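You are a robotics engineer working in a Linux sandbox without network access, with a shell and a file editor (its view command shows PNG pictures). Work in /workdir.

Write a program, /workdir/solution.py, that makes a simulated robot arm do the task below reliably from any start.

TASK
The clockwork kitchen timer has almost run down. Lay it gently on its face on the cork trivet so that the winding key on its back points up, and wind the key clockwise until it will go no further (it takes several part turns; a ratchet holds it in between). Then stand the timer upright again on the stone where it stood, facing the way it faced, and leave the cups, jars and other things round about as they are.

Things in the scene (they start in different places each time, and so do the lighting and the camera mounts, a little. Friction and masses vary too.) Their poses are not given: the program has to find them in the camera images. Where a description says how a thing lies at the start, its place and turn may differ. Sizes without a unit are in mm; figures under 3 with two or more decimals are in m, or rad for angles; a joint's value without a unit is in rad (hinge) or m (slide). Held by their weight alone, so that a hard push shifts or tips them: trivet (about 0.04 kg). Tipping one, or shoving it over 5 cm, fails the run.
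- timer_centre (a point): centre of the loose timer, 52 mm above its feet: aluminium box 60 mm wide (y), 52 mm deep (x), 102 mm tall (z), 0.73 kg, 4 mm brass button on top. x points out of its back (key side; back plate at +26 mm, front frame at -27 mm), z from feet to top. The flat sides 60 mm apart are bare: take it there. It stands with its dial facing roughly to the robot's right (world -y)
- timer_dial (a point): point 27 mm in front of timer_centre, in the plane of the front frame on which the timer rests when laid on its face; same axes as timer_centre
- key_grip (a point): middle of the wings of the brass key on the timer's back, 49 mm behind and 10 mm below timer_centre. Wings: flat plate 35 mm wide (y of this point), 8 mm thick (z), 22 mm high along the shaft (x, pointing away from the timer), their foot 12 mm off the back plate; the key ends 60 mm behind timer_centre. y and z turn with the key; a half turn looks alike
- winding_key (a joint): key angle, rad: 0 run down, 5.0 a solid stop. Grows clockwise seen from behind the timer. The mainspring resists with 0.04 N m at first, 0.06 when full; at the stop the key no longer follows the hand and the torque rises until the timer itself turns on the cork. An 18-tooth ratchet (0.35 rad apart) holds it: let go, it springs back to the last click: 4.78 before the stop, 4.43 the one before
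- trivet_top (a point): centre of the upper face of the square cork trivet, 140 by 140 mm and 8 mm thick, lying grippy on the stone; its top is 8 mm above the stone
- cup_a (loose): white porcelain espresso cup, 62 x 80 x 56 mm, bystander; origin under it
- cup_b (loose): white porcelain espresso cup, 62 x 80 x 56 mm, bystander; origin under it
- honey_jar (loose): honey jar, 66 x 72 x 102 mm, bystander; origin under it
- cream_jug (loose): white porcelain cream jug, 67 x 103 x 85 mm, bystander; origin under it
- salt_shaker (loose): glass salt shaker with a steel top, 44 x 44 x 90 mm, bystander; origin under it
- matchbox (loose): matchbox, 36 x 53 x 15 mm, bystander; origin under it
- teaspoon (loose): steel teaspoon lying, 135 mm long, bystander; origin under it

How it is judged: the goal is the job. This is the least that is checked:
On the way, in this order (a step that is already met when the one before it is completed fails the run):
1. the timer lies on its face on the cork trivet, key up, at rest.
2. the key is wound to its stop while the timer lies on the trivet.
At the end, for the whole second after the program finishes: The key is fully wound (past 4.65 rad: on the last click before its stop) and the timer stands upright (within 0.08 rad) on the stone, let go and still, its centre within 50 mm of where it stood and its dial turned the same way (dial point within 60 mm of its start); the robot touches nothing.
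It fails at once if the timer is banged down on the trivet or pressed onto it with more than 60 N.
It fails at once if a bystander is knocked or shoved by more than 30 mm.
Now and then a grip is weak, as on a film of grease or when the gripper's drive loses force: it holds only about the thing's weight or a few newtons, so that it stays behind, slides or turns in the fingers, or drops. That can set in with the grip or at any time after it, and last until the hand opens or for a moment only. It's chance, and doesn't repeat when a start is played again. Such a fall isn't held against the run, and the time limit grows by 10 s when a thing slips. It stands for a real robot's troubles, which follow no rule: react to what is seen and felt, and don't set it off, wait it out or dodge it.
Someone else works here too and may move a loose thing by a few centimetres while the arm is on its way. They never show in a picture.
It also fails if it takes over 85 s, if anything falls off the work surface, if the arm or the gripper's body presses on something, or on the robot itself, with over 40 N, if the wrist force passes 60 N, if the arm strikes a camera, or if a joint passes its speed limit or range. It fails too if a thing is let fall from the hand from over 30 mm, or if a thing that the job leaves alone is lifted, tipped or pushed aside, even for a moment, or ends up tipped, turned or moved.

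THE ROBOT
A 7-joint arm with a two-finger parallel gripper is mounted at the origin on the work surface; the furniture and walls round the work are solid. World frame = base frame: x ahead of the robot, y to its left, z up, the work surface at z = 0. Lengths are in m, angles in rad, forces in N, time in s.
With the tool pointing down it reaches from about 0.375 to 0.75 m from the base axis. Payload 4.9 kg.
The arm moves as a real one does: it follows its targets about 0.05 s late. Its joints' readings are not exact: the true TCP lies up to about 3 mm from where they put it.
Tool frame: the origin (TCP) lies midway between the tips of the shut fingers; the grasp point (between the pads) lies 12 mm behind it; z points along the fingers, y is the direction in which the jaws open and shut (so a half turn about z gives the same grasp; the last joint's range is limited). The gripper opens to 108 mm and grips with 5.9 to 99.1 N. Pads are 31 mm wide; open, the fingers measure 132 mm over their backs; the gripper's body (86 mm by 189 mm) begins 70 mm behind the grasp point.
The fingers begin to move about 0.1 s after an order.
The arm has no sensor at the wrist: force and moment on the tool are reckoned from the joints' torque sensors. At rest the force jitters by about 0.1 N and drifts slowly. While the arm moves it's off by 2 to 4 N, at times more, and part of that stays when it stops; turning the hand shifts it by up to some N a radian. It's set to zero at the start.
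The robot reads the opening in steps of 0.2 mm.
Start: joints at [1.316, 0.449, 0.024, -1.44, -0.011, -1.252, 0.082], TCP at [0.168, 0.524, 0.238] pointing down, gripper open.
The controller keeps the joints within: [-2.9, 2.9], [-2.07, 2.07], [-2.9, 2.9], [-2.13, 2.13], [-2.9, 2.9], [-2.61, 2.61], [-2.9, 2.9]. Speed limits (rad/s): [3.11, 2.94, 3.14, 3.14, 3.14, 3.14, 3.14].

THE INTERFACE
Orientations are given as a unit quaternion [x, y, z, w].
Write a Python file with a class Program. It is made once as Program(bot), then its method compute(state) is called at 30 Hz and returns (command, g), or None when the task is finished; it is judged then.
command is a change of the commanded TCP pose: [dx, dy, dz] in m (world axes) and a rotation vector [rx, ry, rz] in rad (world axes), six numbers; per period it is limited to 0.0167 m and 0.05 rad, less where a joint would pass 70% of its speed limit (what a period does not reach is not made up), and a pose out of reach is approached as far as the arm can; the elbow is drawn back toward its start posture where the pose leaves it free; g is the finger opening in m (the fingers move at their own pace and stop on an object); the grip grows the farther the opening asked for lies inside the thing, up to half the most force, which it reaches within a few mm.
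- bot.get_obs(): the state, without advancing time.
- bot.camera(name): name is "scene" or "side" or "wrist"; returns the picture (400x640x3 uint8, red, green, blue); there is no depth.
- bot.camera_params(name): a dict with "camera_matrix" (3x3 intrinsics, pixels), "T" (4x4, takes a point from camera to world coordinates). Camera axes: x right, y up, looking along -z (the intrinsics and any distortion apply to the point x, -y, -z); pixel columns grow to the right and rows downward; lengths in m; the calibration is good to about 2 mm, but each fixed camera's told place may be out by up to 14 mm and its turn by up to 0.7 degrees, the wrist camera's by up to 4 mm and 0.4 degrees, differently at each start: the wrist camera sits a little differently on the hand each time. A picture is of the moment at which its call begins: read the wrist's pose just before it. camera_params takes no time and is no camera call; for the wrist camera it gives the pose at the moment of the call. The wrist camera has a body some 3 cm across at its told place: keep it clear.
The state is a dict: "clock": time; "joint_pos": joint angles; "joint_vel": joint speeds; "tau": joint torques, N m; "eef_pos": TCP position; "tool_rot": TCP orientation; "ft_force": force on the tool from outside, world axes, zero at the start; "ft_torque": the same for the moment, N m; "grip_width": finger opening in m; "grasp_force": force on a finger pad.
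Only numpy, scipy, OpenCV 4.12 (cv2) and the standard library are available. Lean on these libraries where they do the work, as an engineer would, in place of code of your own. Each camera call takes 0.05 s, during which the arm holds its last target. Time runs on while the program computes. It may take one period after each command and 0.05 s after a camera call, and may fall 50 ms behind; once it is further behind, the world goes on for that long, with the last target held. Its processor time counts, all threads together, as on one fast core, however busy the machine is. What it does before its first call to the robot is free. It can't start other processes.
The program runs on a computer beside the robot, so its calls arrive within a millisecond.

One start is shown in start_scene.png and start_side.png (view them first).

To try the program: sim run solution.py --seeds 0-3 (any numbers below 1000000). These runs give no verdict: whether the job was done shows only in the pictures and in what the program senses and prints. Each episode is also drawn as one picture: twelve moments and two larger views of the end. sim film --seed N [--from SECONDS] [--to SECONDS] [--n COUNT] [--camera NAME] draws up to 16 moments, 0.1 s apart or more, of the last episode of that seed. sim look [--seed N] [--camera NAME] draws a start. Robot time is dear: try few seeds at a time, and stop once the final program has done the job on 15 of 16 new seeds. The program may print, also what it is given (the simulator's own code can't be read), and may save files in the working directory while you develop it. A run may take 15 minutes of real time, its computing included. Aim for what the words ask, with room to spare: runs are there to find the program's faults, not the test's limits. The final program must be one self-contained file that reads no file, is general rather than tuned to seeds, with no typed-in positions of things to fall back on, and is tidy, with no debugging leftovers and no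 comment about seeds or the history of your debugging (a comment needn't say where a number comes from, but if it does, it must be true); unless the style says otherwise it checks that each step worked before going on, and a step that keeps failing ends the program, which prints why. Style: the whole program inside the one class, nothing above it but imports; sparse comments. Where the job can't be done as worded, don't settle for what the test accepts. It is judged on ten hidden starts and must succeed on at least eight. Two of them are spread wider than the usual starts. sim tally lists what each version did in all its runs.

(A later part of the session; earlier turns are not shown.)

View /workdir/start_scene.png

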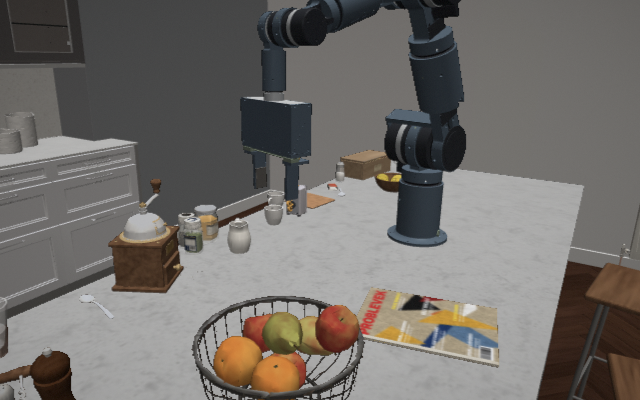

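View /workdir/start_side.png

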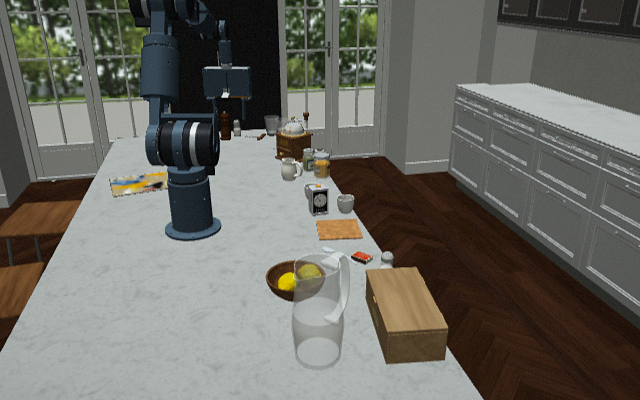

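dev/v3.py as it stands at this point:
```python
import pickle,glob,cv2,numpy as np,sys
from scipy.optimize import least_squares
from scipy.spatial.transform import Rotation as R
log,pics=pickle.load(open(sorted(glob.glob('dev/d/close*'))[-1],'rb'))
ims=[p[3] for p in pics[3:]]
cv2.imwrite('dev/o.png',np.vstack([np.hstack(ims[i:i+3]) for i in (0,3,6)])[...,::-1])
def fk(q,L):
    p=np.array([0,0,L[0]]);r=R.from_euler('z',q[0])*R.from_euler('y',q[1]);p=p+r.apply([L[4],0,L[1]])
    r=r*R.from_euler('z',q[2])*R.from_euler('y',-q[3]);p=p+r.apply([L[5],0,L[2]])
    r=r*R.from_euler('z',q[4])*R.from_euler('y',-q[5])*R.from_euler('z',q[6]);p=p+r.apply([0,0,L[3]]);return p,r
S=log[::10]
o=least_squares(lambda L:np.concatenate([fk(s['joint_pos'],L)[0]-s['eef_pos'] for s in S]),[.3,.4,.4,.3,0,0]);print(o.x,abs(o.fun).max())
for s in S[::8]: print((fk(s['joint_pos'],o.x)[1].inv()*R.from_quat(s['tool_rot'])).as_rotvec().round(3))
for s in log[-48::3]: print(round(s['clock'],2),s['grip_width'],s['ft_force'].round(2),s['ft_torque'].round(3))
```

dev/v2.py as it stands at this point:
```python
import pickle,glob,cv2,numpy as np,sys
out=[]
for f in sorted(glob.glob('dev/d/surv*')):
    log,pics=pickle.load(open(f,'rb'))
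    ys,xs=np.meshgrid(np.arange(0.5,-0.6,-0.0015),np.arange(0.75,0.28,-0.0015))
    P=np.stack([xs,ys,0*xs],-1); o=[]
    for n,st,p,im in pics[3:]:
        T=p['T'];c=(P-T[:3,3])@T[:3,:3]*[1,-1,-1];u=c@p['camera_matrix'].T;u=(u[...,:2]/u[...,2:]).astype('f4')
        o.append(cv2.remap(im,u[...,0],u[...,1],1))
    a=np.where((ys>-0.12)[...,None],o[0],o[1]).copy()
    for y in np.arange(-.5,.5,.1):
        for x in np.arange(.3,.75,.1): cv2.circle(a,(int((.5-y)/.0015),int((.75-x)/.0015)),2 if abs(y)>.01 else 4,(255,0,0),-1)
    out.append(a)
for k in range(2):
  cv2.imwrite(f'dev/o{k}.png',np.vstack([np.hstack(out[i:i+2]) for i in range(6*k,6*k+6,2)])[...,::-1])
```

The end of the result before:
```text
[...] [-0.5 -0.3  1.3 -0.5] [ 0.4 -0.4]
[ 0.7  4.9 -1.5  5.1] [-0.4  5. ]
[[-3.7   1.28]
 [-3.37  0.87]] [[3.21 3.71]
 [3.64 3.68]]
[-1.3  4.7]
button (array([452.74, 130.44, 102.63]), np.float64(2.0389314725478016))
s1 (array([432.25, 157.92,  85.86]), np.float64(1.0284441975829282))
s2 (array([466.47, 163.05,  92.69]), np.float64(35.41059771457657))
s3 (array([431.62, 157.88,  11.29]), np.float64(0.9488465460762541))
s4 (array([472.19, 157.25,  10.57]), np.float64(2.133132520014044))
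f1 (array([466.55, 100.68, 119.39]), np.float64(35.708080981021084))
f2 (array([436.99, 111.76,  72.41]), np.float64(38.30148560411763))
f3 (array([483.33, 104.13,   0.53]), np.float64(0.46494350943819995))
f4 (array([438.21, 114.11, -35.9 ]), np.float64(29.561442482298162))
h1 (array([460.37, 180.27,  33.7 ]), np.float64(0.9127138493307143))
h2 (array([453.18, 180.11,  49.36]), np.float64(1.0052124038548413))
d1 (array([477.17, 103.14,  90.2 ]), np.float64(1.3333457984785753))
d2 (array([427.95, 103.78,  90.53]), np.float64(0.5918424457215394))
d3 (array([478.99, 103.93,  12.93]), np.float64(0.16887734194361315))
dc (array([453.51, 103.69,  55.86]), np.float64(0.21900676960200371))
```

```bash
cd /workdir; cat > solution.py <<'E'
import itertools
from types import SimpleNamespace

import cv2
import numpy as np
from scipy import ndimage, sparse
from scipy.sparse.csgraph import dijkstra
from scipy.spatial.transform import Rotation


class Program:
    """Lays the timer on the trivet, winds it and stands it back, guided by the wrist camera.

    A hand pose is [x, y, z, yaw, tilt]: yaw is the bearing of the camera side, and a positive
    tilt leans the hand to that side. A timer pose is a 4x4 matrix; its pitch is 0 upright.
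    """

    class Failed(Exception):
        pass

    class Slipped(Exception):
        pass

    DT = 1 / 30
    OPEN = 0.108
    PAD_DEPTH = 0.012
    FACE_DOWN = -np.pi / 2
    LOW = np.array([-0.027, -0.030, -0.052])
    HIGH = np.array([0.026, 0.030, 0.050])
    BUTTON = np.array([0.0, 0.0, 0.052])
    KEY = np.array([0.049, 0.0, -0.010])
    GRIP = np.array([0.0, 0.0, 0.015])
    GRIP_TILT = 0.70
    KEY_STOP, LAST_CLICK, CLICK = 5.0, 4.78, 0.35
    TRIVET_SIDE, TRIVET_TOP = 0.140, 0.008
    CARRY_HEIGHT = 0.020
    CELL = 0.005
    MAP_X, MAP_Y = np.arange(0.10, 0.75, CELL), np.arange(-0.65, 0.65, CELL)

    def __init__(self, bot):
        cv2.setNumThreads(1)
        self.bot = bot
        self.corners = np.array(list(itertools.product(*zip(self.LOW, self.HIGH))))
        self.marks, self.outline = self.timer_model()
        self.cells = np.stack(np.meshgrid(self.MAP_X, self.MAP_Y, indexing="ij"), -1)
        self.camera_shift = np.zeros(3)
        self.opening = self.OPEN
        self.home = None
        self.steps = self.job()

    def compute(self, state):
        self.state = state
        try:
            return next(self.steps, None)
        except self.Failed as why:
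            print("Giving up:", why)
            return None

    # ---- the job

    def job(self):
        yield from self.survey()
        yield from self.insist(self.lay_down, 4, "the timer could not be laid on the trivet")
        yield from self.wind()
        yield from self.insist(self.stand_up, 4, "the timer could not be stood back in its place")
        print("The timer is wound and stands in its place.")

    def insist(self, step, tries, complaint):
        for _ in range(tries):
            if (yield from step()):
                return
        raise self.Failed(complaint)

    def survey(self):
        views = []
        for x, y in ((0.35, 0.28), (0.38, 0.03), (0.36, -0.22)):
            yield from self.move([x, y, 0.40, 0.0, -0.1], speed=0.45)
            views.append(self.look())
        self.calibrate(views)
        self.trivet = self.find_trivet(views)
        if self.trivet is None:
            raise self.Failed("the trivet is not to be seen")
        self.timer = self.find_timer(views)
        if self.timer is None:
            raise self.Failed("the timer is not to be seen")
        self.heights = self.map_heights(views)

    def lay_down(self):
        if not (yield from self.pick_up(self.FACE_DOWN)):
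            return False
        yaw = self.laying_yaw()
        try:
            yield from self.carry(self.resting(self.trivet[:2], yaw, 0.0))
            yield from self.carry(self.resting(self.trivet[:2], yaw, self.FACE_DOWN))
            seen = self.find_trivet([self.look()], self.held())
            if seen is not None and np.linalg.norm(seen[:2] - self.trivet[:2]) > 0.008:
                self.trivet = seen
                yield from self.carry(self.resting(self.trivet[:2], yaw, self.FACE_DOWN))
            yield from self.touch_down()
        except self.Slipped:
            yield from self.rescue()
        yield from self.let_go()
        return self.lies_on_trivet()

    def wind(self):
        angle = None
        for _ in range(6):
            before, angle = yield from self.take_key(angle)
            left = self.KEY_STOP + 0.17 - angle
            turn = left if left < 2.7 else min(2.6, left / 2 + 0.3)
            yield from self.turn_key(turn)
            view = yield from self.observe()
            if not self.lies_on_trivet():
                yield from self.insist(self.lay_down, 2, "the timer keeps leaving the trivet")
                continue
            dragged = self.wrap(self.yaw_of(before) - self.yaw_of(self.timer))
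            angle = self.key_angle(view, angle - self.CLICK)
            print(f"Key at {angle:.2f} rad, timer turned {dragged:.2f} rad.")
            # At the stop the timer turns with the hand, and the key falls back on the last click.
            if abs(self.wrap(2 * (angle - self.LAST_CLICK))) < self.CLICK and dragged > 0.04:
                return
        raise self.Failed("the key does not reach its stop")

    def stand_up(self):
        if not (yield from self.pick_up(0.0)):
            return False
        try:
            yield from self.carry(self.resting(self.timer[:2, 3], self.yaw_of(self.timer), 0.0))
            yield from self.carry(self.home)
            yield from self.touch_down()
        except self.Slipped:
            yield from self.rescue()
        yield from self.let_go()
        turn = Rotation.from_matrix(self.timer[:3, :3] @ self.home[:3, :3].T).magnitude()
        return turn < 0.15 and np.linalg.norm(self.timer[:3, 3] - self.home[:3, 3]) < 0.015

    def lies_on_trivet(self):
        off_centre = np.linalg.norm(self.timer[:2, 3] - self.trivet[:2])
        return self.timer[2, 0] > np.cos(0.07) and off_centre < 0.03

    # ---- handling the timer

    def pick_up(self, goal_pitch):
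        for standoff in (0.13, 0.07, 0.0):
            for _ in range(3):
                aim = self.grip_pose(self.timer, standoff)
                if standoff > 0.1:
                    yield from self.travel(aim)
                else:
                    yield from self.move(aim, speed=0.18)
                yield from self.observe()
                if np.linalg.norm(self.grip_pose(self.timer, standoff)[:3] - aim[:3]) < (0.012 if standoff else 0.004):
                    break
        if self.home is None:
            self.home = self.resting(self.timer[:2, 3], self.yaw_of(self.timer), 0.0)
        yield from self.grip(0.050)
        if abs(self.state["grip_width"] - 0.060) > 0.004 or self.state["grasp_force"] < 20:
            print("No firm grip on the timer.")
            yield from self.let_go()
            return False
        view = yield from self.observe()
        self.in_hand = np.linalg.inv(view.hand) @ self.timer
        self.key_spot = self.key_blob(view.image, view)
        return True

    def grip_pose(self, timer, standoff):
        tilt = self.GRIP_TILT + self.pitch_of(timer)
        point = self.apply(timer, self.GRIP)
        yaw = self.unwrapped(self.yaw_of(timer), point)
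        along = self.rotation(yaw, tilt)[:, 2]
        return np.r_[point + (self.PAD_DEPTH - standoff) * along, yaw, tilt]

    def held(self):
        return self.hand_matrix() @ self.in_hand

    def carry(self, goal):
        """Moves the held timer low over the stone, round what is in the way, to just above goal."""
        start = self.held()
        route = self.route(start[:2, 3], goal[:2, 3])
        yaw0 = self.unwrapped(self.yaw_of(start), route[0])
        yaws = np.linspace(yaw0, self.unwrapped(self.yaw_of(goal), route[-1]), len(route))
        pitches = np.linspace(self.pitch_of(start), self.pitch_of(goal), len(route))
        yaws = self.yaws_in_reach(route, yaws)
        timers = [self.resting(*pose, floor=0.0) for pose in zip(route, yaws, pitches)]
        lifts = self.lifts(timers)
        hand_in_timer = np.linalg.inv(self.in_hand)
        path = []
        for timer, lift in zip(timers, lifts):
            timer[2, 3] += lift
            path.append(self.pose_of(timer @ hand_in_timer))
        if path[0][2] - self.pose()[2] > 0.004:
            yield from self.follow(path[:1], 0.08, 1.0, self.watch)
            yield from self.watch(0)
        yield from self.follow(path, 0.28, 1.3, self.watch)
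        yield from self.watch(0)

    def watch(self, tick):
        """Raises Slipped if the grip slackens or the key moves in the wrist camera's picture."""
        if self.state["grasp_force"] < 12:
            raise self.Slipped
        if tick % 9 == 0:
            view = self.glance()
            if np.linalg.norm(self.key_blob(view.image, view) - self.key_spot) > 5:
                raise self.Slipped
        yield from ()

    def touch_down(self):
        timer = self.held()
        gap = self.apply(timer, self.corners)[:, 2].min() - self.floor_under(timer[:2, 3])
        if gap > 0.014:
            yield from self.move(self.pose() - [0, 0, gap - 0.012, 0, 0], speed=0.1)
            gap = 0.012
        step, forces = 0.015 * self.DT, []
        for _ in range(int((gap + 0.006) / step)):
            yield np.array([0, 0, -step, 0, 0, 0]), self.opening
            forces.append(self.state["ft_force"][2])
            if len(forces) > 10 and forces[-1] - np.median(forces[-10:-3]) > 5:
                return True
        return False

    def rescue(self):
        print("The timer slipped.")
        yield from self.hold(0.3)
        view = self.look()
        timer = self.best_fit([view], self.guesses_in_hand(view))
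        if timer is not None:
            self.in_hand = np.linalg.inv(view.hand) @ timer
        yield from self.touch_down()

    def let_go(self):
        if self.opening < self.OPEN and hasattr(self, "in_hand"):
            self.timer = self.held()
        yield from self.grip(self.OPEN)
        pose = self.pose()
        pose[:3] -= 0.11 * self.rotation(*pose[3:])[:, 2]
        yield from self.move(pose, speed=0.25)
        yield from self.observe()

    # ---- winding

    def take_key(self, angle):
        self.opening = 0.07
        key = self.apply(self.timer, self.KEY)
        above = np.r_[key + [0, 0, 0.055], self.pose()[3], 0.0]
        if angle is None:
            yield from self.travel(above)
        view = yield from self.observe()
        angle = self.key_angle(view, -0.2 if angle is None else angle - self.CLICK)
        left = min(2.7, self.KEY_STOP + 0.17 - angle)
        wings = self.yaw_of(self.timer) + np.pi / 2 - angle
        turns = self.wrap(2 * (wings - above[3])) / 2 + np.pi * np.arange(-2, 3)
        joint = self.state["joint_pos"][6] - turns
        short = np.maximum(0, joint + left - 2.7) + 10 * np.maximum(0, -2.7 - joint)
        above[3] += turns[np.argmin(abs(turns) + 100 * short)]
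        yield from self.move(above)
        view = yield from self.observe()
        angle = self.key_angle(view, angle - 1)
        above[3] += self.wrap(2 * (self.yaw_of(self.timer) + np.pi / 2 - angle - above[3])) / 2
        above[:3] = self.apply(self.timer, self.KEY) - [0, 0, self.PAD_DEPTH - 0.002]
        self.opening = 0.03
        yield from self.move(above, speed=0.15)
        yield from self.move(above, speed=0.02)
        return self.timer, angle

    def turn_key(self, turn):
        yield from self.grip(0.006)
        pose = self.pose()
        pose[3] -= min(turn, 2.8 - self.state["joint_pos"][6])
        yield from self.move(pose, spin=1.3)
        yield from self.grip(0.025)
        self.opening = 0.07
        yield from self.move(self.pose() + [0, 0, 0.065, 0, 0], speed=0.2)

    # ---- planning

    def laying_yaw(self):
        """The timer's yaw on the trivet for which the leaning hand has most room."""
        across = np.arctan2(self.trivet[1], self.trivet[0]) + np.pi / 2
        back, side = np.meshgrid(np.arange(0.04, 0.20, 0.01), np.arange(-0.11, 0.111, 0.01))
        underside = 0.04 + np.where(back > 0.096, 0.84, -1.19) * (back - 0.096)
        points = np.stack([0 * back, side, back], -1)
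        offsets = np.arange(-0.2, 0.81, 0.1)
        cost = []
        for offset in offsets:
            spots = self.apply(self.resting(self.trivet[:2], across + offset, self.FACE_DOWN), points)
            clash = np.maximum(0, self.on_map(self.heights, spots) - underside)
            cost.append(clash.sum() + 0.2 * abs(offset - 0.2))
        return across + offsets[np.argmin(cost)]

    def route(self, start, goal, count=60):
        if np.linalg.norm(goal - start) < 0.06:
            return np.linspace(start, goal, count)
        cells = self.cells[::2, ::2]
        room = ndimage.distance_transform_edt(self.heights == 0)[::2, ::2] * self.CELL
        radius = np.linalg.norm(cells, axis=-1)
        cost = 1 + 60 * np.maximum(0, 1 - room / 0.10) ** 2 + 2000 * np.maximum(0, 0.24 - radius)
        index = np.arange(cost.size).reshape(cost.shape)
        links = [(index[1:], index[:-1], 1), (index[:, 1:], index[:, :-1], 1),
                 (index[1:, 1:], index[:-1, :-1], 2 ** 0.5), (index[1:, :-1], index[:-1, 1:], 2 ** 0.5)]
        a, b, length = np.hstack([np.broadcast_arrays(i.ravel(), j.ravel(), d) for i, j, d in links])
        a, b, cost, cells = a.astype(int), b.astype(int), cost.ravel(), cells.reshape(-1, 2)
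        graph = sparse.csr_matrix((length * (cost[a] + cost[b]), (a, b)), (cost.size, cost.size))
        node, last = (np.linalg.norm(cells - p, axis=1).argmin() for p in (start, goal))
        towards = dijkstra(graph, directed=False, indices=last, return_predecessors=True)[1]
        points = [start]
        while towards[node] != last:
            node = towards[node]
            points.append(cells[node])
        points = np.array(points + [goal])
        along = np.r_[0, np.linalg.norm(np.diff(points, axis=0), axis=1).cumsum()]
        even = np.linspace(0, along[-1], count)
        return self.smooth(np.column_stack([np.interp(even, along, p) for p in points.T]), 3)

    def yaws_in_reach(self, route, yaws):
        """Near the base the hand has to lean outward, or the elbow would fold too far."""
        radius = np.linalg.norm(route, axis=1)
        bearing = np.arctan2(route[:, 1], route[:, 0])
        lean = 0.366 * np.sin(self.GRIP_TILT)
        most = np.arccos(np.clip((0.44 ** 2 - radius ** 2 - lean ** 2) / (2 * radius * lean), -1, 1))
        change = np.clip(yaws, bearing - most, bearing + most) - yaws
        ramp = np.linspace(0, 1, len(yaws))
        change -= change[0] * np.maximum(0, 1 - 6 * ramp) + change[-1] * np.maximum(0, 6 * ramp - 5)
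        return yaws + self.smooth(change, 2)

    def lifts(self, timers):
        x, y, z = np.meshgrid(np.linspace(-0.033, 0.033, 8), np.linspace(-0.036, 0.036, 8), [-0.052, 0.052])
        body = np.vstack([np.column_stack([x.ravel(), y.ravel(), z.ravel()]),
                          self.KEY + [[0.015, -0.018, 0], [0.015, 0.018, 0], [0.015, 0, 0]]])
        tallest = np.array([self.on_map(self.heights, self.apply(t, body)).max() for t in timers])
        need = np.where(tallest > 0, tallest + 0.025, self.CARRY_HEIGHT)
        return ndimage.uniform_filter1d(ndimage.maximum_filter1d(need, 13), 9)

    def on_map(self, grid, points):
        index = (points[..., :2] - self.cells[0, 0]) / self.CELL
        return ndimage.map_coordinates(grid, np.moveaxis(index, -1, 0), order=0)

    def floor_under(self, xy):
        local = Rotation.from_euler("z", -self.trivet[2]).apply(np.r_[xy - self.trivet[:2], 0])
        return self.TRIVET_TOP * (abs(local).max() < self.TRIVET_SIDE / 2)

    def resting(self, xy, yaw, pitch, floor=None):
        timer = np.eye(4)
        timer[:3, :3] = Rotation.from_euler("ZY", [yaw, pitch]).as_matrix()
        floor = self.floor_under(xy) if floor is None else floor
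        timer[:3, 3] = *xy, floor - (self.corners @ timer[2, :3]).min()
        return timer

    # ---- motion

    def hand_matrix(self, state=None):
        state = state or self.state
        hand = np.eye(4)
        hand[:3, :3] = Rotation.from_quat(state["tool_rot"]).as_matrix()
        hand[:3, 3] = state["eef_pos"]
        return hand

    def pose(self):
        pose = self.pose_of(self.hand_matrix())
        joints = self.state["joint_pos"]
        rough = joints[0] - joints[6]
        pose[3] = rough + self.wrap(pose[3] - rough)
        return pose

    def pose_of(self, hand):
        upright = hand @ np.diag([1, -1, -1, 1])
        yaw = self.unwrapped(self.yaw_of(upright), hand[:3, 3])
        return np.r_[hand[:3, 3], yaw, self.pitch_of(upright)]

    def travel(self, goal):
        """A free move that stays above everything on the stone."""
        start = self.pose()
        path = np.linspace(start, goal, 20)
        if np.linalg.norm(goal[:2] - start[:2]) > 0.15:
            path[1:-1, 2] = np.maximum(path[1:-1, 2], 0.15)
        yield from self.follow(self.smooth(path, 1.5), 0.42, 1.45)

    def move(self, goal, speed=0.3, spin=1.45):
        yield from self.follow([goal], speed, spin)

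    def follow(self, path, speed, spin, check=None):
        hand = self.hand_matrix()
        path = np.vstack([self.pose(), path])
        hops = np.diff(path, axis=0)
        times = np.maximum(np.linalg.norm(hops[:, :3], axis=1) / speed, np.linalg.norm(hops[:, 3:], axis=1) / spin)
        times = np.r_[0, times.cumsum()]
        ticks = int(times[-1] / self.DT) + 1
        ease = np.hanning(min(ticks + 4, 11))[1:-1]
        progress = np.convolve(np.ones(ticks), ease).cumsum()
        point, turn = hand[:3, 3], hand[:3, :3]
        for tick, moment in enumerate(progress / progress[-1] * times[-1], 1):
            pose = np.array([np.interp(moment, times, column) for column in path.T])
            new_turn = self.rotation(*pose[3:])
            yield np.r_[pose[:3] - point, Rotation.from_matrix(new_turn @ turn.T).as_rotvec()], self.opening
            point, turn = pose[:3], new_turn
            if check:
                yield from check(tick)
        yield from self.hold(0.1)

    def hold(self, seconds):
        for _ in range(round(seconds / self.DT)):
            yield np.zeros(6), self.opening

    def grip(self, opening):
        self.opening = opening
        yield from self.hold(0.2)
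        for _ in range(20):
            width = self.state["grip_width"]
            yield from self.hold(0.067)
            if abs(self.state["grip_width"] - width) < 0.0005:
                break

    # ---- pictures

    def glance(self):
        state = self.bot.get_obs()
        camera = self.bot.camera_params("wrist")
        image = self.bot.camera("wrist")
        axes = camera["T"][:3, :3] * [1, -1, -1]
        return SimpleNamespace(image=image, matrix=camera["camera_matrix"], axes=axes,
                               eye=camera["T"][:3, 3] + axes @ self.camera_shift,
                               hand=self.hand_matrix(state), width=state["grip_width"])

    def look(self):
        view = self.glance()
        view.clear = np.ones(view.image.shape[:2], np.uint8)
        view.clear[312:] = 0
        half = view.width / 2
        for side in (-1, 1):
            for x, outer, tip in ((0.019, 0.016, 0.003), (0.026, 0.060, -0.058)):
                box = itertools.product((-x, x), (side * (half - 0.002), side * (half + outer)), (tip, -0.085))
                self.paint(view.clear, view, self.apply(view.hand, np.array(list(box))), 0)
        pixels = view.image[:300:6, ::6].reshape(-1, 3).astype(np.float32)
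        stone = pixels[(pixels[:, 2] > 0.7 * pixels[:, 0]) & (pixels[:, 1] > 70)]
        self.white = np.median(stone, axis=0) if len(stone) > 100 else np.full(3, 150, np.float32)
        colour = cv2.GaussianBlur(view.image.astype(np.float32) / self.white, (0, 0), 0.8)
        hue, view.tint, value = cv2.split(cv2.cvtColor(colour, cv2.COLOR_RGB2HSV))
        view.tint[value < 0.2] = 0
        view.brass = self.is_brass(hue, view.tint, value) & (view.clear > 0)
        view.cork = (hue > 20) & (hue < 36) & (view.tint > 0.38) & (value > 0.55)
        view.shade = np.log(cv2.cvtColor(colour, cv2.COLOR_RGB2GRAY) + 0.1)
        view.slopes = cv2.merge([cv2.Sobel(channel, -1, *order, scale=1 / 8)
                                 for channel in (view.shade, view.tint) for order in ((1, 0), (0, 1))])
        return view

    @staticmethod
    def is_brass(hue, tint, value):
        return (hue > 36) & (hue < 50) & (tint > 0.35) & (value > 0.25)

    def calibrate(self, views):
        """Shifts the camera so that the fingertips project where they are seen."""
        view = views[0]
        grey = np.max([v.shade for v in views], axis=0)
        errors = []
        for side in (-1, 1):
            tip = self.apply(view.hand, np.array([0.0155, side * (view.width / 2 + 0.003), 0]))
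            patch = cv2.getRectSubPix(grey, (41, 41), tuple(self.project(view, tip)))[:, ::side]
            patch = np.exp(cv2.resize(patch, None, fx=5, fy=5))
            finger = patch < (np.median(patch[:15]) + np.median(patch[-25:, -60:])) / 2
            top = np.argmax(finger.sum(axis=1) > 40)
            errors.append([side * (np.argmax(finger[top + 6]) - 102.5) / 5, (top - 102.5) / 5])
        if np.ptp(errors, axis=0).max() < 7:
            depth = (tip - view.eye) @ view.axes[:, 2]
            self.camera_shift[:2] = -np.mean(errors, axis=0) * depth / view.matrix[0, 0]
        for view in views:
            view.eye = view.eye + view.axes @ self.camera_shift

    def find_trivet(self, views, timer=None):
        """Returns x, y and yaw of the square that best matches the cork seen."""
        plane = np.dstack([self.cells, np.full(self.cells.shape[:2], self.TRIVET_TOP)])
        votes = 0
        for view in views:
            known = view.clear.copy()
            if timer is not None:
                self.paint(known, view, self.apply(timer, 1.1 * self.corners), 0)
            votes += self.sample(known * (2 * view.cork.astype(np.float32) - 1), self.project(view, plane))
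        votes = np.clip(votes, -1, 1)
        x, y = np.mgrid[-24:25, -24:25] * self.CELL
        best, trivet = 0.15 * (self.TRIVET_SIDE / self.CELL) ** 2, None
        for yaw in np.arange(0, np.pi / 2, 0.1):
            out = np.maximum(abs(x * np.cos(yaw) + y * np.sin(yaw)), abs(y * np.cos(yaw) - x * np.sin(yaw)))
            out -= self.TRIVET_SIDE / 2
            square = np.clip(-out / self.CELL, -1, 1) * (out < 0.015)
            inside = cv2.filter2D(votes, -1, np.maximum(square, 0))
            score = inside + cv2.filter2D(np.maximum(votes, 0), -1, 3 * np.minimum(square, 0))
            if score.max() > best:
                best, trivet = score.max(), np.r_[self.cells.reshape(-1, 2)[score.argmax()], yaw]
        return trivet

    def map_heights(self, views):
        """Upper bounds for the heights of the other things, by carving away what shows bare stone."""
        verdicts = []
        for view in views:
            edges = (np.hypot(view.slopes[..., 0], view.slopes[..., 1]) > 0.025) | (abs(view.shade - 0.1) > 0.3)
            edges = cv2.morphologyEx(edges.astype(np.uint8), cv2.MORPH_CLOSE, np.ones((7, 7)))
            known = view.clear.copy()
            for part in (self.corners * 1.15, self.KEY + 0.022 * np.sign(self.corners)):
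                self.paint(known, view, self.apply(self.timer, part), 0)
            mat = np.zeros_like(known)
            square = self.resting(self.trivet[:2], self.trivet[2], 0.0)
            square[2, 3] = 0.004
            self.paint(mat, view, self.apply(square, np.sign(self.corners) * [0.078, 0.078, 0.004]), 1)
            things = ndimage.binary_fill_holes(edges & known & (1 - mat))
            things = cv2.morphologyEx(things.astype(np.uint8), cv2.MORPH_OPEN, np.ones((3, 3)))
            verdicts.append(known * np.where(things, 1, -10).astype(np.float32))
        heights = np.zeros(self.cells.shape[:2])
        for z in np.arange(0.01, 0.111, 0.02):
            level = np.dstack([self.cells, np.full(heights.shape, z)])
            votes = sum(self.sample(verdict, self.project(view, level)) for view, verdict in zip(views, verdicts))
            heights[votes > 1.5] = z
        return heights

    # ---- finding the timer

    def timer_model(self):
        """Marks: point, outward direction, face normal, kind. Outline: point, two face normals, radius."""
        x, y, z = np.eye(3)
        marks, outline = [], []
        discs = [(self.BUTTON, z, 0.011, 16, 1), (self.KEY - 0.020 * x, x, 0.0135, 14, 0)]
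        discs += [(np.array([0.027, a, b]), x, 0.0027, 8, 0) for a in (-0.02, 0.02) for b in (-0.039, 0.036)]
        for centre, normal, radius, count, kind in discs:
            for a in np.arange(count) * 2 * np.pi / count:
                out = np.cos(a) * y + np.sin(a) * np.cross(normal, y)
                marks.append(np.r_[centre + radius * out, out, normal, kind])
        for s, t in itertools.product((-1, 1), np.linspace(-0.9, 0.9, 8)):
            marks.append(np.r_[-0.026, 0.025 * s, 0.039 * t, s * y, -x, 0])
            marks.append(np.r_[-0.026, 0.025 * t, 0.039 * s, s * z, -x, 0])
        low, high = self.LOW + [0, 0, 0.003], self.HIGH - [0.001, 0, 0]
        for (i, j), s, t in itertools.product(((0, 1), (0, 2), (1, 2)), (-1, 1), (-1, 1)):
            first, second, k = s * np.eye(3)[i], t * np.eye(3)[j], 3 - i - j
            radius = 0.0015 if first[0] < 0 else 0.005
            corner = np.where(first + second > 0, high, low) - radius * (first + second)
            for along in np.arange(low[k] + 0.007, high[k] - 0.005, 0.005):
                corner[k] = along
                outline.append(np.r_[corner, first, second, radius])
        return np.array(marks), np.array(outline)

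    def observe(self):
        """Updates the timer's pose from a new picture, searching more widely if need be."""
        view = self.look()
        timer, support = self.fit([view], self.timer)
        if support < 0.6:
            timer = self.find_timer([view])
        if timer is None:
            x, y = self.timer[:2, 3]
            views = []
            for bearing in np.arctan2(y, x) + np.array([0.25, -0.25]):
                yield from self.travel(np.array([0.4 * np.cos(bearing), 0.4 * np.sin(bearing), 0.3, bearing, -0.1]))
                views.append(self.look())
            view, timer = views[-1], self.find_timer(views)
        if timer is None:
            raise self.Failed("the timer is lost from sight")
        self.timer = timer
        return view

    def find_timer(self, views):
        """Tries each brass blob as the button or the key of a standing or a lying timer."""
        guesses = []
        for pitch in (0.0, self.FACE_DOWN):
            poses = np.array([self.resting((0, 0), yaw, pitch, 0.004) for yaw in np.arange(36) * np.pi / 18])
            for view, anchor in itertools.product(views, (self.BUTTON, self.KEY)):
                offsets = poses[:, :3, :3] @ anchor + poses[:, :3, 3]
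                stats, centres = cv2.connectedComponentsWithStats(view.brass.astype(np.uint8))[2:]
                for area, centre in zip(stats[1:, 4], centres[1:]):
                    ray = view.axes @ np.linalg.solve(view.matrix, np.r_[centre, 1])
                    depth = (offsets[0, 2] - view.eye[2]) / ray[2]
                    if depth > 0 and 0.008 < area ** 0.5 * depth / view.matrix[0, 0] < 0.034:
                        guesses.append(poses.copy())
                        guesses[-1][:, :3, 3] += view.eye + depth * ray - offsets
        return self.best_fit(views, np.concatenate(guesses)) if guesses else None

    def guesses_in_hand(self, view):
        timer = view.hand @ self.in_hand
        guesses = []
        for pitch in np.arange(-1.7, 1.3, 0.15):
            turned = self.resting(timer[:2, 3], self.yaw_of(timer), pitch, 0.0)
            ahead = np.cross(turned[:3, 1], [0, 0, 1])
            for shift, lift in itertools.product(np.arange(-0.06, 0.061, 0.006), np.arange(0, 0.031, 0.006)):
                guesses.append(turned.copy())
                guesses[-1][:3, 3] += shift * ahead + [0, 0, lift]
        return np.array(guesses)

    def best_fit(self, views, guesses):
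        """Ranks guessed poses by their colours, then fits the best ones to the edges."""
        plain = np.vstack([self.corners * 0.75, np.diag(self.LOW)])
        points = np.einsum("nij,pj->npi", guesses[:, :3, :3], np.vstack([self.BUTTON, self.KEY, plain]))
        points += guesses[:, None, :3, 3]
        score = 0
        for view in views:
            pixels = self.project(view, points)
            eye = np.einsum("nji,nj->ni", guesses[:, :3, :3], view.eye - guesses[:, :3, 3])
            shown = np.column_stack([eye[:, 2] > 0.06, eye[:, 0] > -0.03])
            brass = cv2.GaussianBlur(view.brass.astype(np.float32), (0, 0), 3)
            score += (shown * self.sample(view.clear * (brass - 0.3), pixels[:, :2])).sum(axis=1)
            score -= 0.3 * self.sample((view.cork | (view.tint > 0.3) & ~view.brass) * np.float32(1), pixels[:, 2:]).sum(axis=1)
        best, timer = 0.5, None
        for _ in range(8):
            pick = score.argmax()
            fitted, support = self.fit(views, guesses[pick])
            if support > best:
                best, timer = support, fitted
            if best > 0.75:
                break
            score[np.linalg.norm(points - points[pick], axis=2).max(axis=1) < 0.015] = -np.inf
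        return timer

    def fit(self, views, guess):
        """Pulls the model's contours onto edges; returns the pose and the share of contour matched."""
        timer = guess.copy()
        support = 0.0
        for reach, slack in ((10, 0.02), (7, 0.05), (5, 0.1), (3, 0.1), (3, 0.1), (2, None), (2, None)):
            jacobian, error, found = (np.concatenate(part) for part in
                                      zip(*(self.match_edges(view, timer, reach) for view in views)))
            if found.sum() < 15:
                return guess, 0.0
            support = (found & (abs(error) < 1.3)).sum() / max(len(found), 50)
            weight = found / (1 + (3 * error / reach) ** 2)
            pitch = self.pitch_of(timer)
            level = 0.0 if pitch > self.FACE_DOWN / 2 else self.FACE_DOWN
            if slack is None:
                flat = self.resting(timer[:2, 3], self.yaw_of(timer), level, 0.0)[:3, :3]
                slack = 0.1
                if Rotation.from_matrix(flat @ timer[:3, :3].T).magnitude() < 0.06:
                    timer[:3, :3], slack = flat, 1e-4
                    jacobian, error, found = (np.concatenate(part) for part in
                                              zip(*(self.match_edges(view, timer, 3) for view in views)))
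                    weight = found / (1 + error ** 2)
            damping = np.diag(np.array([0.02, 0.02, 0.003, slack, slack, 0.2]) ** -2.0)
            step = np.linalg.solve(jacobian.T * weight @ jacobian + damping, jacobian.T @ (weight * error))
            timer[:3, 3] += step[:3]
            timer[:3, :3] = Rotation.from_rotvec(step[3:]).as_matrix() @ timer[:3, :3]
        return timer, support

    def contours(self, view, timer):
        eye = self.apply(np.linalg.inv(timer), view.eye)
        rays = eye - self.marks[:, :3]
        marks = self.marks[(rays * self.marks[:, 6:9]).sum(axis=1) > 0.2 * np.linalg.norm(rays, axis=1)]
        rays = eye - self.outline[:, :3]
        on_rim = (rays * self.outline[:, 3:6]).sum(axis=1) * (rays * self.outline[:, 6:9]).sum(axis=1) < 0
        core, first, second, radius = np.split(self.outline[on_rim], [3, 6, 9], axis=1)
        along = np.cross(first, second)
        out = np.cross(along, rays[on_rim])
        out *= np.sign((out * (first + second)).sum(axis=1))[:, None] / np.linalg.norm(out, axis=1)[:, None]
        points = self.apply(timer, np.vstack([marks[:, :3], core + radius * out]))
        tangents = np.vstack([np.cross(marks[:, 3:6], marks[:, 6:9]), along]) @ timer[:3, :3].T
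        outs = np.vstack([marks[:, 3:6], out]) @ timer[:3, :3].T
        kinds = np.r_[marks[:, 9], np.full(len(core), 2)]
        pixels = self.project(view, points)
        normals = (self.project(view, points + 1e-4 * tangents) - pixels)[:, ::-1] * [1, -1]
        side = np.sign((normals * (self.project(view, points + 1e-4 * outs) - pixels)).sum(axis=1))
        normals *= (side / np.linalg.norm(normals, axis=1))[:, None]
        known = view.clear.astype(np.float32)
        shown = self.sample(known, pixels[None])[0] > 0.99
        shown &= (kinds == 1) | (self.sample(view.brass.astype(np.float32), pixels[None])[0] < 0.1)
        return points[shown], pixels[shown], normals[shown], kinds[shown]

    def match_edges(self, view, timer, reach):
        points, pixels, normals, kinds = self.contours(view, timer)
        if not len(points):
            return np.zeros((0, 6)), np.zeros(0), np.zeros(0, bool)
        offsets = np.arange(-reach - 0.5, reach + 0.6, 0.5)
        slopes = self.sample(view.slopes, pixels[:, None] + offsets[:, None] * normals[:, None])
        slopes = slopes.reshape(len(points), -1, 2, 2)
        across = np.einsum("pock,pk->cpo", slopes, normals)
        shade, tint = across * (abs(across) > 0.8 * np.moveaxis(np.linalg.norm(slopes, axis=3), 2, 0))
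        strength = np.choose(kinds.astype(int)[:, None], [shade, -tint, abs(shade) + np.maximum(tint, 0)])
        peaks = (strength[:, 1:-1] >= np.maximum(strength[:, :-2], strength[:, 2:])) * strength[:, 1:-1]
        pick = (np.minimum(peaks, 0.08) * np.exp(-(offsets[1:-1] / reach) ** 2)).argmax(axis=1)
        rows = np.arange(len(points))
        before, peak, after = (strength[rows, pick + i] for i in range(3))
        error = offsets[pick + 1] + 0.25 * np.clip((after - before) / (2 * peak - before - after + 1e-6), -1, 1)
        pull = np.column_stack([((self.project(view, points + 1e-4 * axis) - pixels) * normals).sum(axis=1) / 1e-4
                                for axis in np.eye(3)])
        return np.hstack([pull, np.cross(points - timer[:3, 3], pull)]), error, peaks[rows, pick] > 0.015

    def key_angle(self, view, least):
        """The key's angle, taken in the half turn above least, from the outline of its wings."""
        rim = np.array([[0.011 * np.cos(a), 0.011 * np.sin(a), z] for a in np.arange(16) * np.pi / 8 for z in (-0.004, 0.004)])

        def overlap(angle):
            mask = np.zeros_like(view.clear)
            for side in (-0.0075, 0.0075):
                wing = Rotation.from_euler("x", -angle).apply(rim + [0, side, 0]) + self.KEY
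                self.paint(mask, view, self.apply(self.timer, wing), 1)
            return cv2.mean(brass, mask)[0] * cv2.countNonZero(mask)

        brass = view.clear * (2 * view.brass.astype(np.float32) - 1)
        rough = max(np.arange(0, np.pi, 0.1), key=overlap)
        angles = rough + np.linspace(-0.2, 0.2, 11)
        curve = np.polyfit(angles - rough, [overlap(a) for a in angles], 2)
        return least + (rough + np.clip(-curve[1] / (2 * curve[0]), -0.1, 0.1) - least) % np.pi

    def key_blob(self, image, view):
        """Where the brass shows, in a window round the held timer's key."""
        centre = self.project(view, self.apply(view.hand @ self.in_hand, self.KEY))
        window = cv2.getRectSubPix(image, (121, 121), tuple(centre)).astype(np.float32) / self.white
        brass = self.is_brass(*cv2.split(cv2.cvtColor(cv2.GaussianBlur(window, (0, 0), 1.5), cv2.COLOR_RGB2HSV)))
        count, _, stats, centres = cv2.connectedComponentsWithStats(brass.astype(np.uint8))
        return centres[1 + stats[1:, 4].argmax()] if count > 1 else np.zeros(2)

    # ---- geometry

    @staticmethod
    def apply(matrix, points):
        return points @ matrix[:3, :3].T + matrix[:3, 3]

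    @staticmethod
    def project(view, points):
        rays = (points - view.eye) @ (view.axes @ view.matrix.T)
        return rays[..., :2] / np.maximum(rays[..., 2:], 1e-3)

    @staticmethod
    def sample(image, pixels):
        return cv2.remap(image, pixels.astype(np.float32), None, cv2.INTER_LINEAR)

    def paint(self, mask, view, points, value):
        hull = cv2.convexHull(np.round(16 * self.project(view, points)).astype(np.int32))
        cv2.fillConvexPoly(mask, hull, value, shift=4)

    @staticmethod
    def smooth(path, sigma):
        """Gaussian smoothing that keeps both ends in place."""
        margin = int(4 * sigma + 1)
        padding = [(margin, margin)] + [(0, 0)] * (path.ndim - 1)
        padded = np.pad(path, padding, "reflect", reflect_type="odd")
        return ndimage.gaussian_filter1d(padded, sigma, axis=0)[margin:-margin]

    @staticmethod
    def rotation(yaw, tilt):
        return Rotation.from_euler("ZYX", [yaw, tilt, np.pi]).as_matrix()

    @staticmethod
    def yaw_of(matrix):
        return np.arctan2(-matrix[0, 1], matrix[1, 1])

    @staticmethod
    def pitch_of(matrix):
        return np.arctan2(-matrix[2, 0], matrix[2, 2])

    @staticmethod
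    def wrap(angle):
        return (angle + np.pi) % (2 * np.pi) - np.pi

    def unwrapped(self, yaw, point):
        """The same yaw, counted so that the last joint is nearest its middle."""
        bearing = np.arctan2(point[1], point[0])
        return bearing + self.wrap(yaw - bearing)
E
cat > dev/off.py <<'E'
import pickle,glob,cv2,numpy as np,sys,time
sys.path.insert(0,'/workdir')
from solution import Program
from scipy.spatial.transform import Rotation as R
np.set_printoptions(precision=3,suppress=True,linewidth=170)
class Bot:
    def get_obs(s): return s.cur[1]
    def camera_params(s,n): return s.cur[2]
    def camera(s,n): return s.cur[3]
def look(P,pic): P.bot.cur=pic; return P.look()
def desc(P,T): return None if T is None else np.r_[T[:3,3]*1000,P.yaw_of(T),P.pitch_of(T),T[2,1]]
def draw(P,v,T,z=3,s=100):
    c=P.project(v,T[:3,3]); im=cv2.getRectSubPix(v.image,(2*s+1,2*s+1),tuple(c)); im=cv2.resize(im,None,fx=z,fy=z,interpolation=cv2.INTER_CUBIC)
    pts,px,n,k=P.contours(v,T); J,e,f=P.match_edges(v,T,2)
    for u,ok in zip(px,f&(abs(e)<1.3)): cv2.circle(im,tuple(np.round((u-c+s+.5)*z-.5).astype(int)),1,(0,255,0) if ok else (255,0,0),-1)
    return im
def sheet(ims,n,name='dev/o.png'):
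    ims=list(ims)+[0*ims[0]]*(-len(ims)%n)
    cv2.imwrite(name,np.vstack([np.hstack(ims[i:i+n]) for i in range(0,len(ims),n)])[...,::-1])
E
cat > dev/t1.py <<'E'
from off import *
log,pics=pickle.load(open(sorted(glob.glob('dev/d/close*'))[-1],'rb'))
P=Program(Bot());V=[look(P,p) for p in pics[2:10]];P.calibrate(V);print(P.camera_shift)
o=[]
for v in V[1:]:
    t=time.time();T=P.find_timer([v]);P.timer=T
    if T is None: print('none');continue
    print(desc(P,T),P.fit([v],T)[1],P.key_angle(v,0),time.time()-t);o.append(draw(P,v,T))
sheet(o,3)
o=[]
for f in sorted(glob.glob('dev/d/surv*')):
    log,pics=pickle.load(open(f,'rb'));P=Program(Bot());t=time.time();V=[look(P,p) for p in pics[2:]];P.calibrate(V)
    P.trivet=P.find_trivet(V);T=P.timer=P.find_timer(V)
    print(P.trivet,desc(P,T),T is not None and (P.fit(V,T)[1],P.key_angle(V[1],0)),time.time()-t)
    if T is not None:o.append(draw(P,V[1],T,3,60))
sheet(o,4,'dev/o1.png')
E
python3 dev/t1.py
```

View /workdir/dev/o.png

View /workdir/dev/o1.png

```text
[ 0.001 -0.002  0.   ]
[454.149 123.844  32.667  -1.744  -0.     -0.   ] 0.6494845360824743 1.4281352657004833 0.042978763580322266
[450.566 130.106  49.503   1.546   0.      0.   ] 0.875968992248062 1.9595489153857204 0.026502132415771484
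none
[450.789 128.042  47.104   1.546  -0.      0.   ] 0.8682170542635659 1.940003813155386 0.02687382698059082
[448.869 130.235  42.554   1.564  -0.     -0.   ] 0.7954545454545454 1.93445 0.026134967803955078
[454.512 130.355  49.778   1.537   0.     -0.   ] 0.8916666666666667 1.5479472030169705 0.06717491149902344
[455.846 131.614  45.118   1.534   0.     -0.   ] 0.8823529411764706 1.9001842664776754 0.05142045021057129
[ 0.46  -0.215  0.3  ] [452.858 134.247  51.587   1.566  -0.      0.   ] (np.float64(0.8300970873786407), np.float64(1.8501253918495297)) 0.15242290496826172
[ 0.46  -0.095  1.3  ] [390.165 302.5    47.605   2.031   0.     -0.   ] (np.float64(0.8699186991869918), np.float64(1.4992627599243857)) 0.16655564308166504
[ 0.475 -0.23   0.1  ] [487.386 143.535  46.575   1.588  -0.     -0.   ] (np.float64(0.8973214285714286), np.float64(1.8601378320172288)) 0.14616084098815918
[ 0.415 -0.185  1.3  ] [475.895  98.59   51.964   1.803   0.      0.   ] (np.float64(0.8933333333333333), np.float64(1.4719530148786217)) 0.14235591888427734
[ 0.415 -0.1    1.5  ] [338.733 312.362  44.841   1.982   0.      0.   ] (np.float64(0.8488372093023255), np.float64(1.4131862464183382)) 0.1667792797088623
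[ 0.425 -0.2    0.3  ] [491.219 131.012  46.063   1.173   0.      0.   ] (np.float64(0.7978723404255319), np.float64(1.8929774919614146)) 0.14727783203125
[ 0.44 -0.18  1.4 ] [467.459  89.898  52.154   1.34   -0.     -0.   ] (np.float64(0.8235294117647058), np.float64(0.7926182965299684)) 0.13858747482299805
[ 0.435 -0.115  0.   ] [412.375 237.796  50.197   1.123  -0.      0.   ] (np.float64(0.7676056338028169), np.float64(1.5034700939199208)) 0.14713692665100098
[ 0.43  -0.215  0.   ] [443.252 237.67   50.884   1.935   0.     -0.   ] (np.float64(0.6838709677419355), np.float64(1.7586402640264027)) 0.2214188575744629
[ 0.42 -0.08  0.3 ] [458.091 130.318  48.48    1.411  -0.      0.   ] (np.float64(0.8599033816425121), np.float64(1.4740660869565216)) 0.14507079124450684
[ 0.405 -0.185  0.   ] [393.091 175.882  48.723   1.961  -0.     -0.   ] (np.float64(0.845), np.float64(1.7169828926905133)) 0.15422391891479492
[ 0.42 -0.18  0.1 ] [449.53  178.263  44.892   1.665  -0.      0.   ] (np.float64(0.7927461139896373), np.float64(1.3440531561461795)) 0.14245915412902832
```

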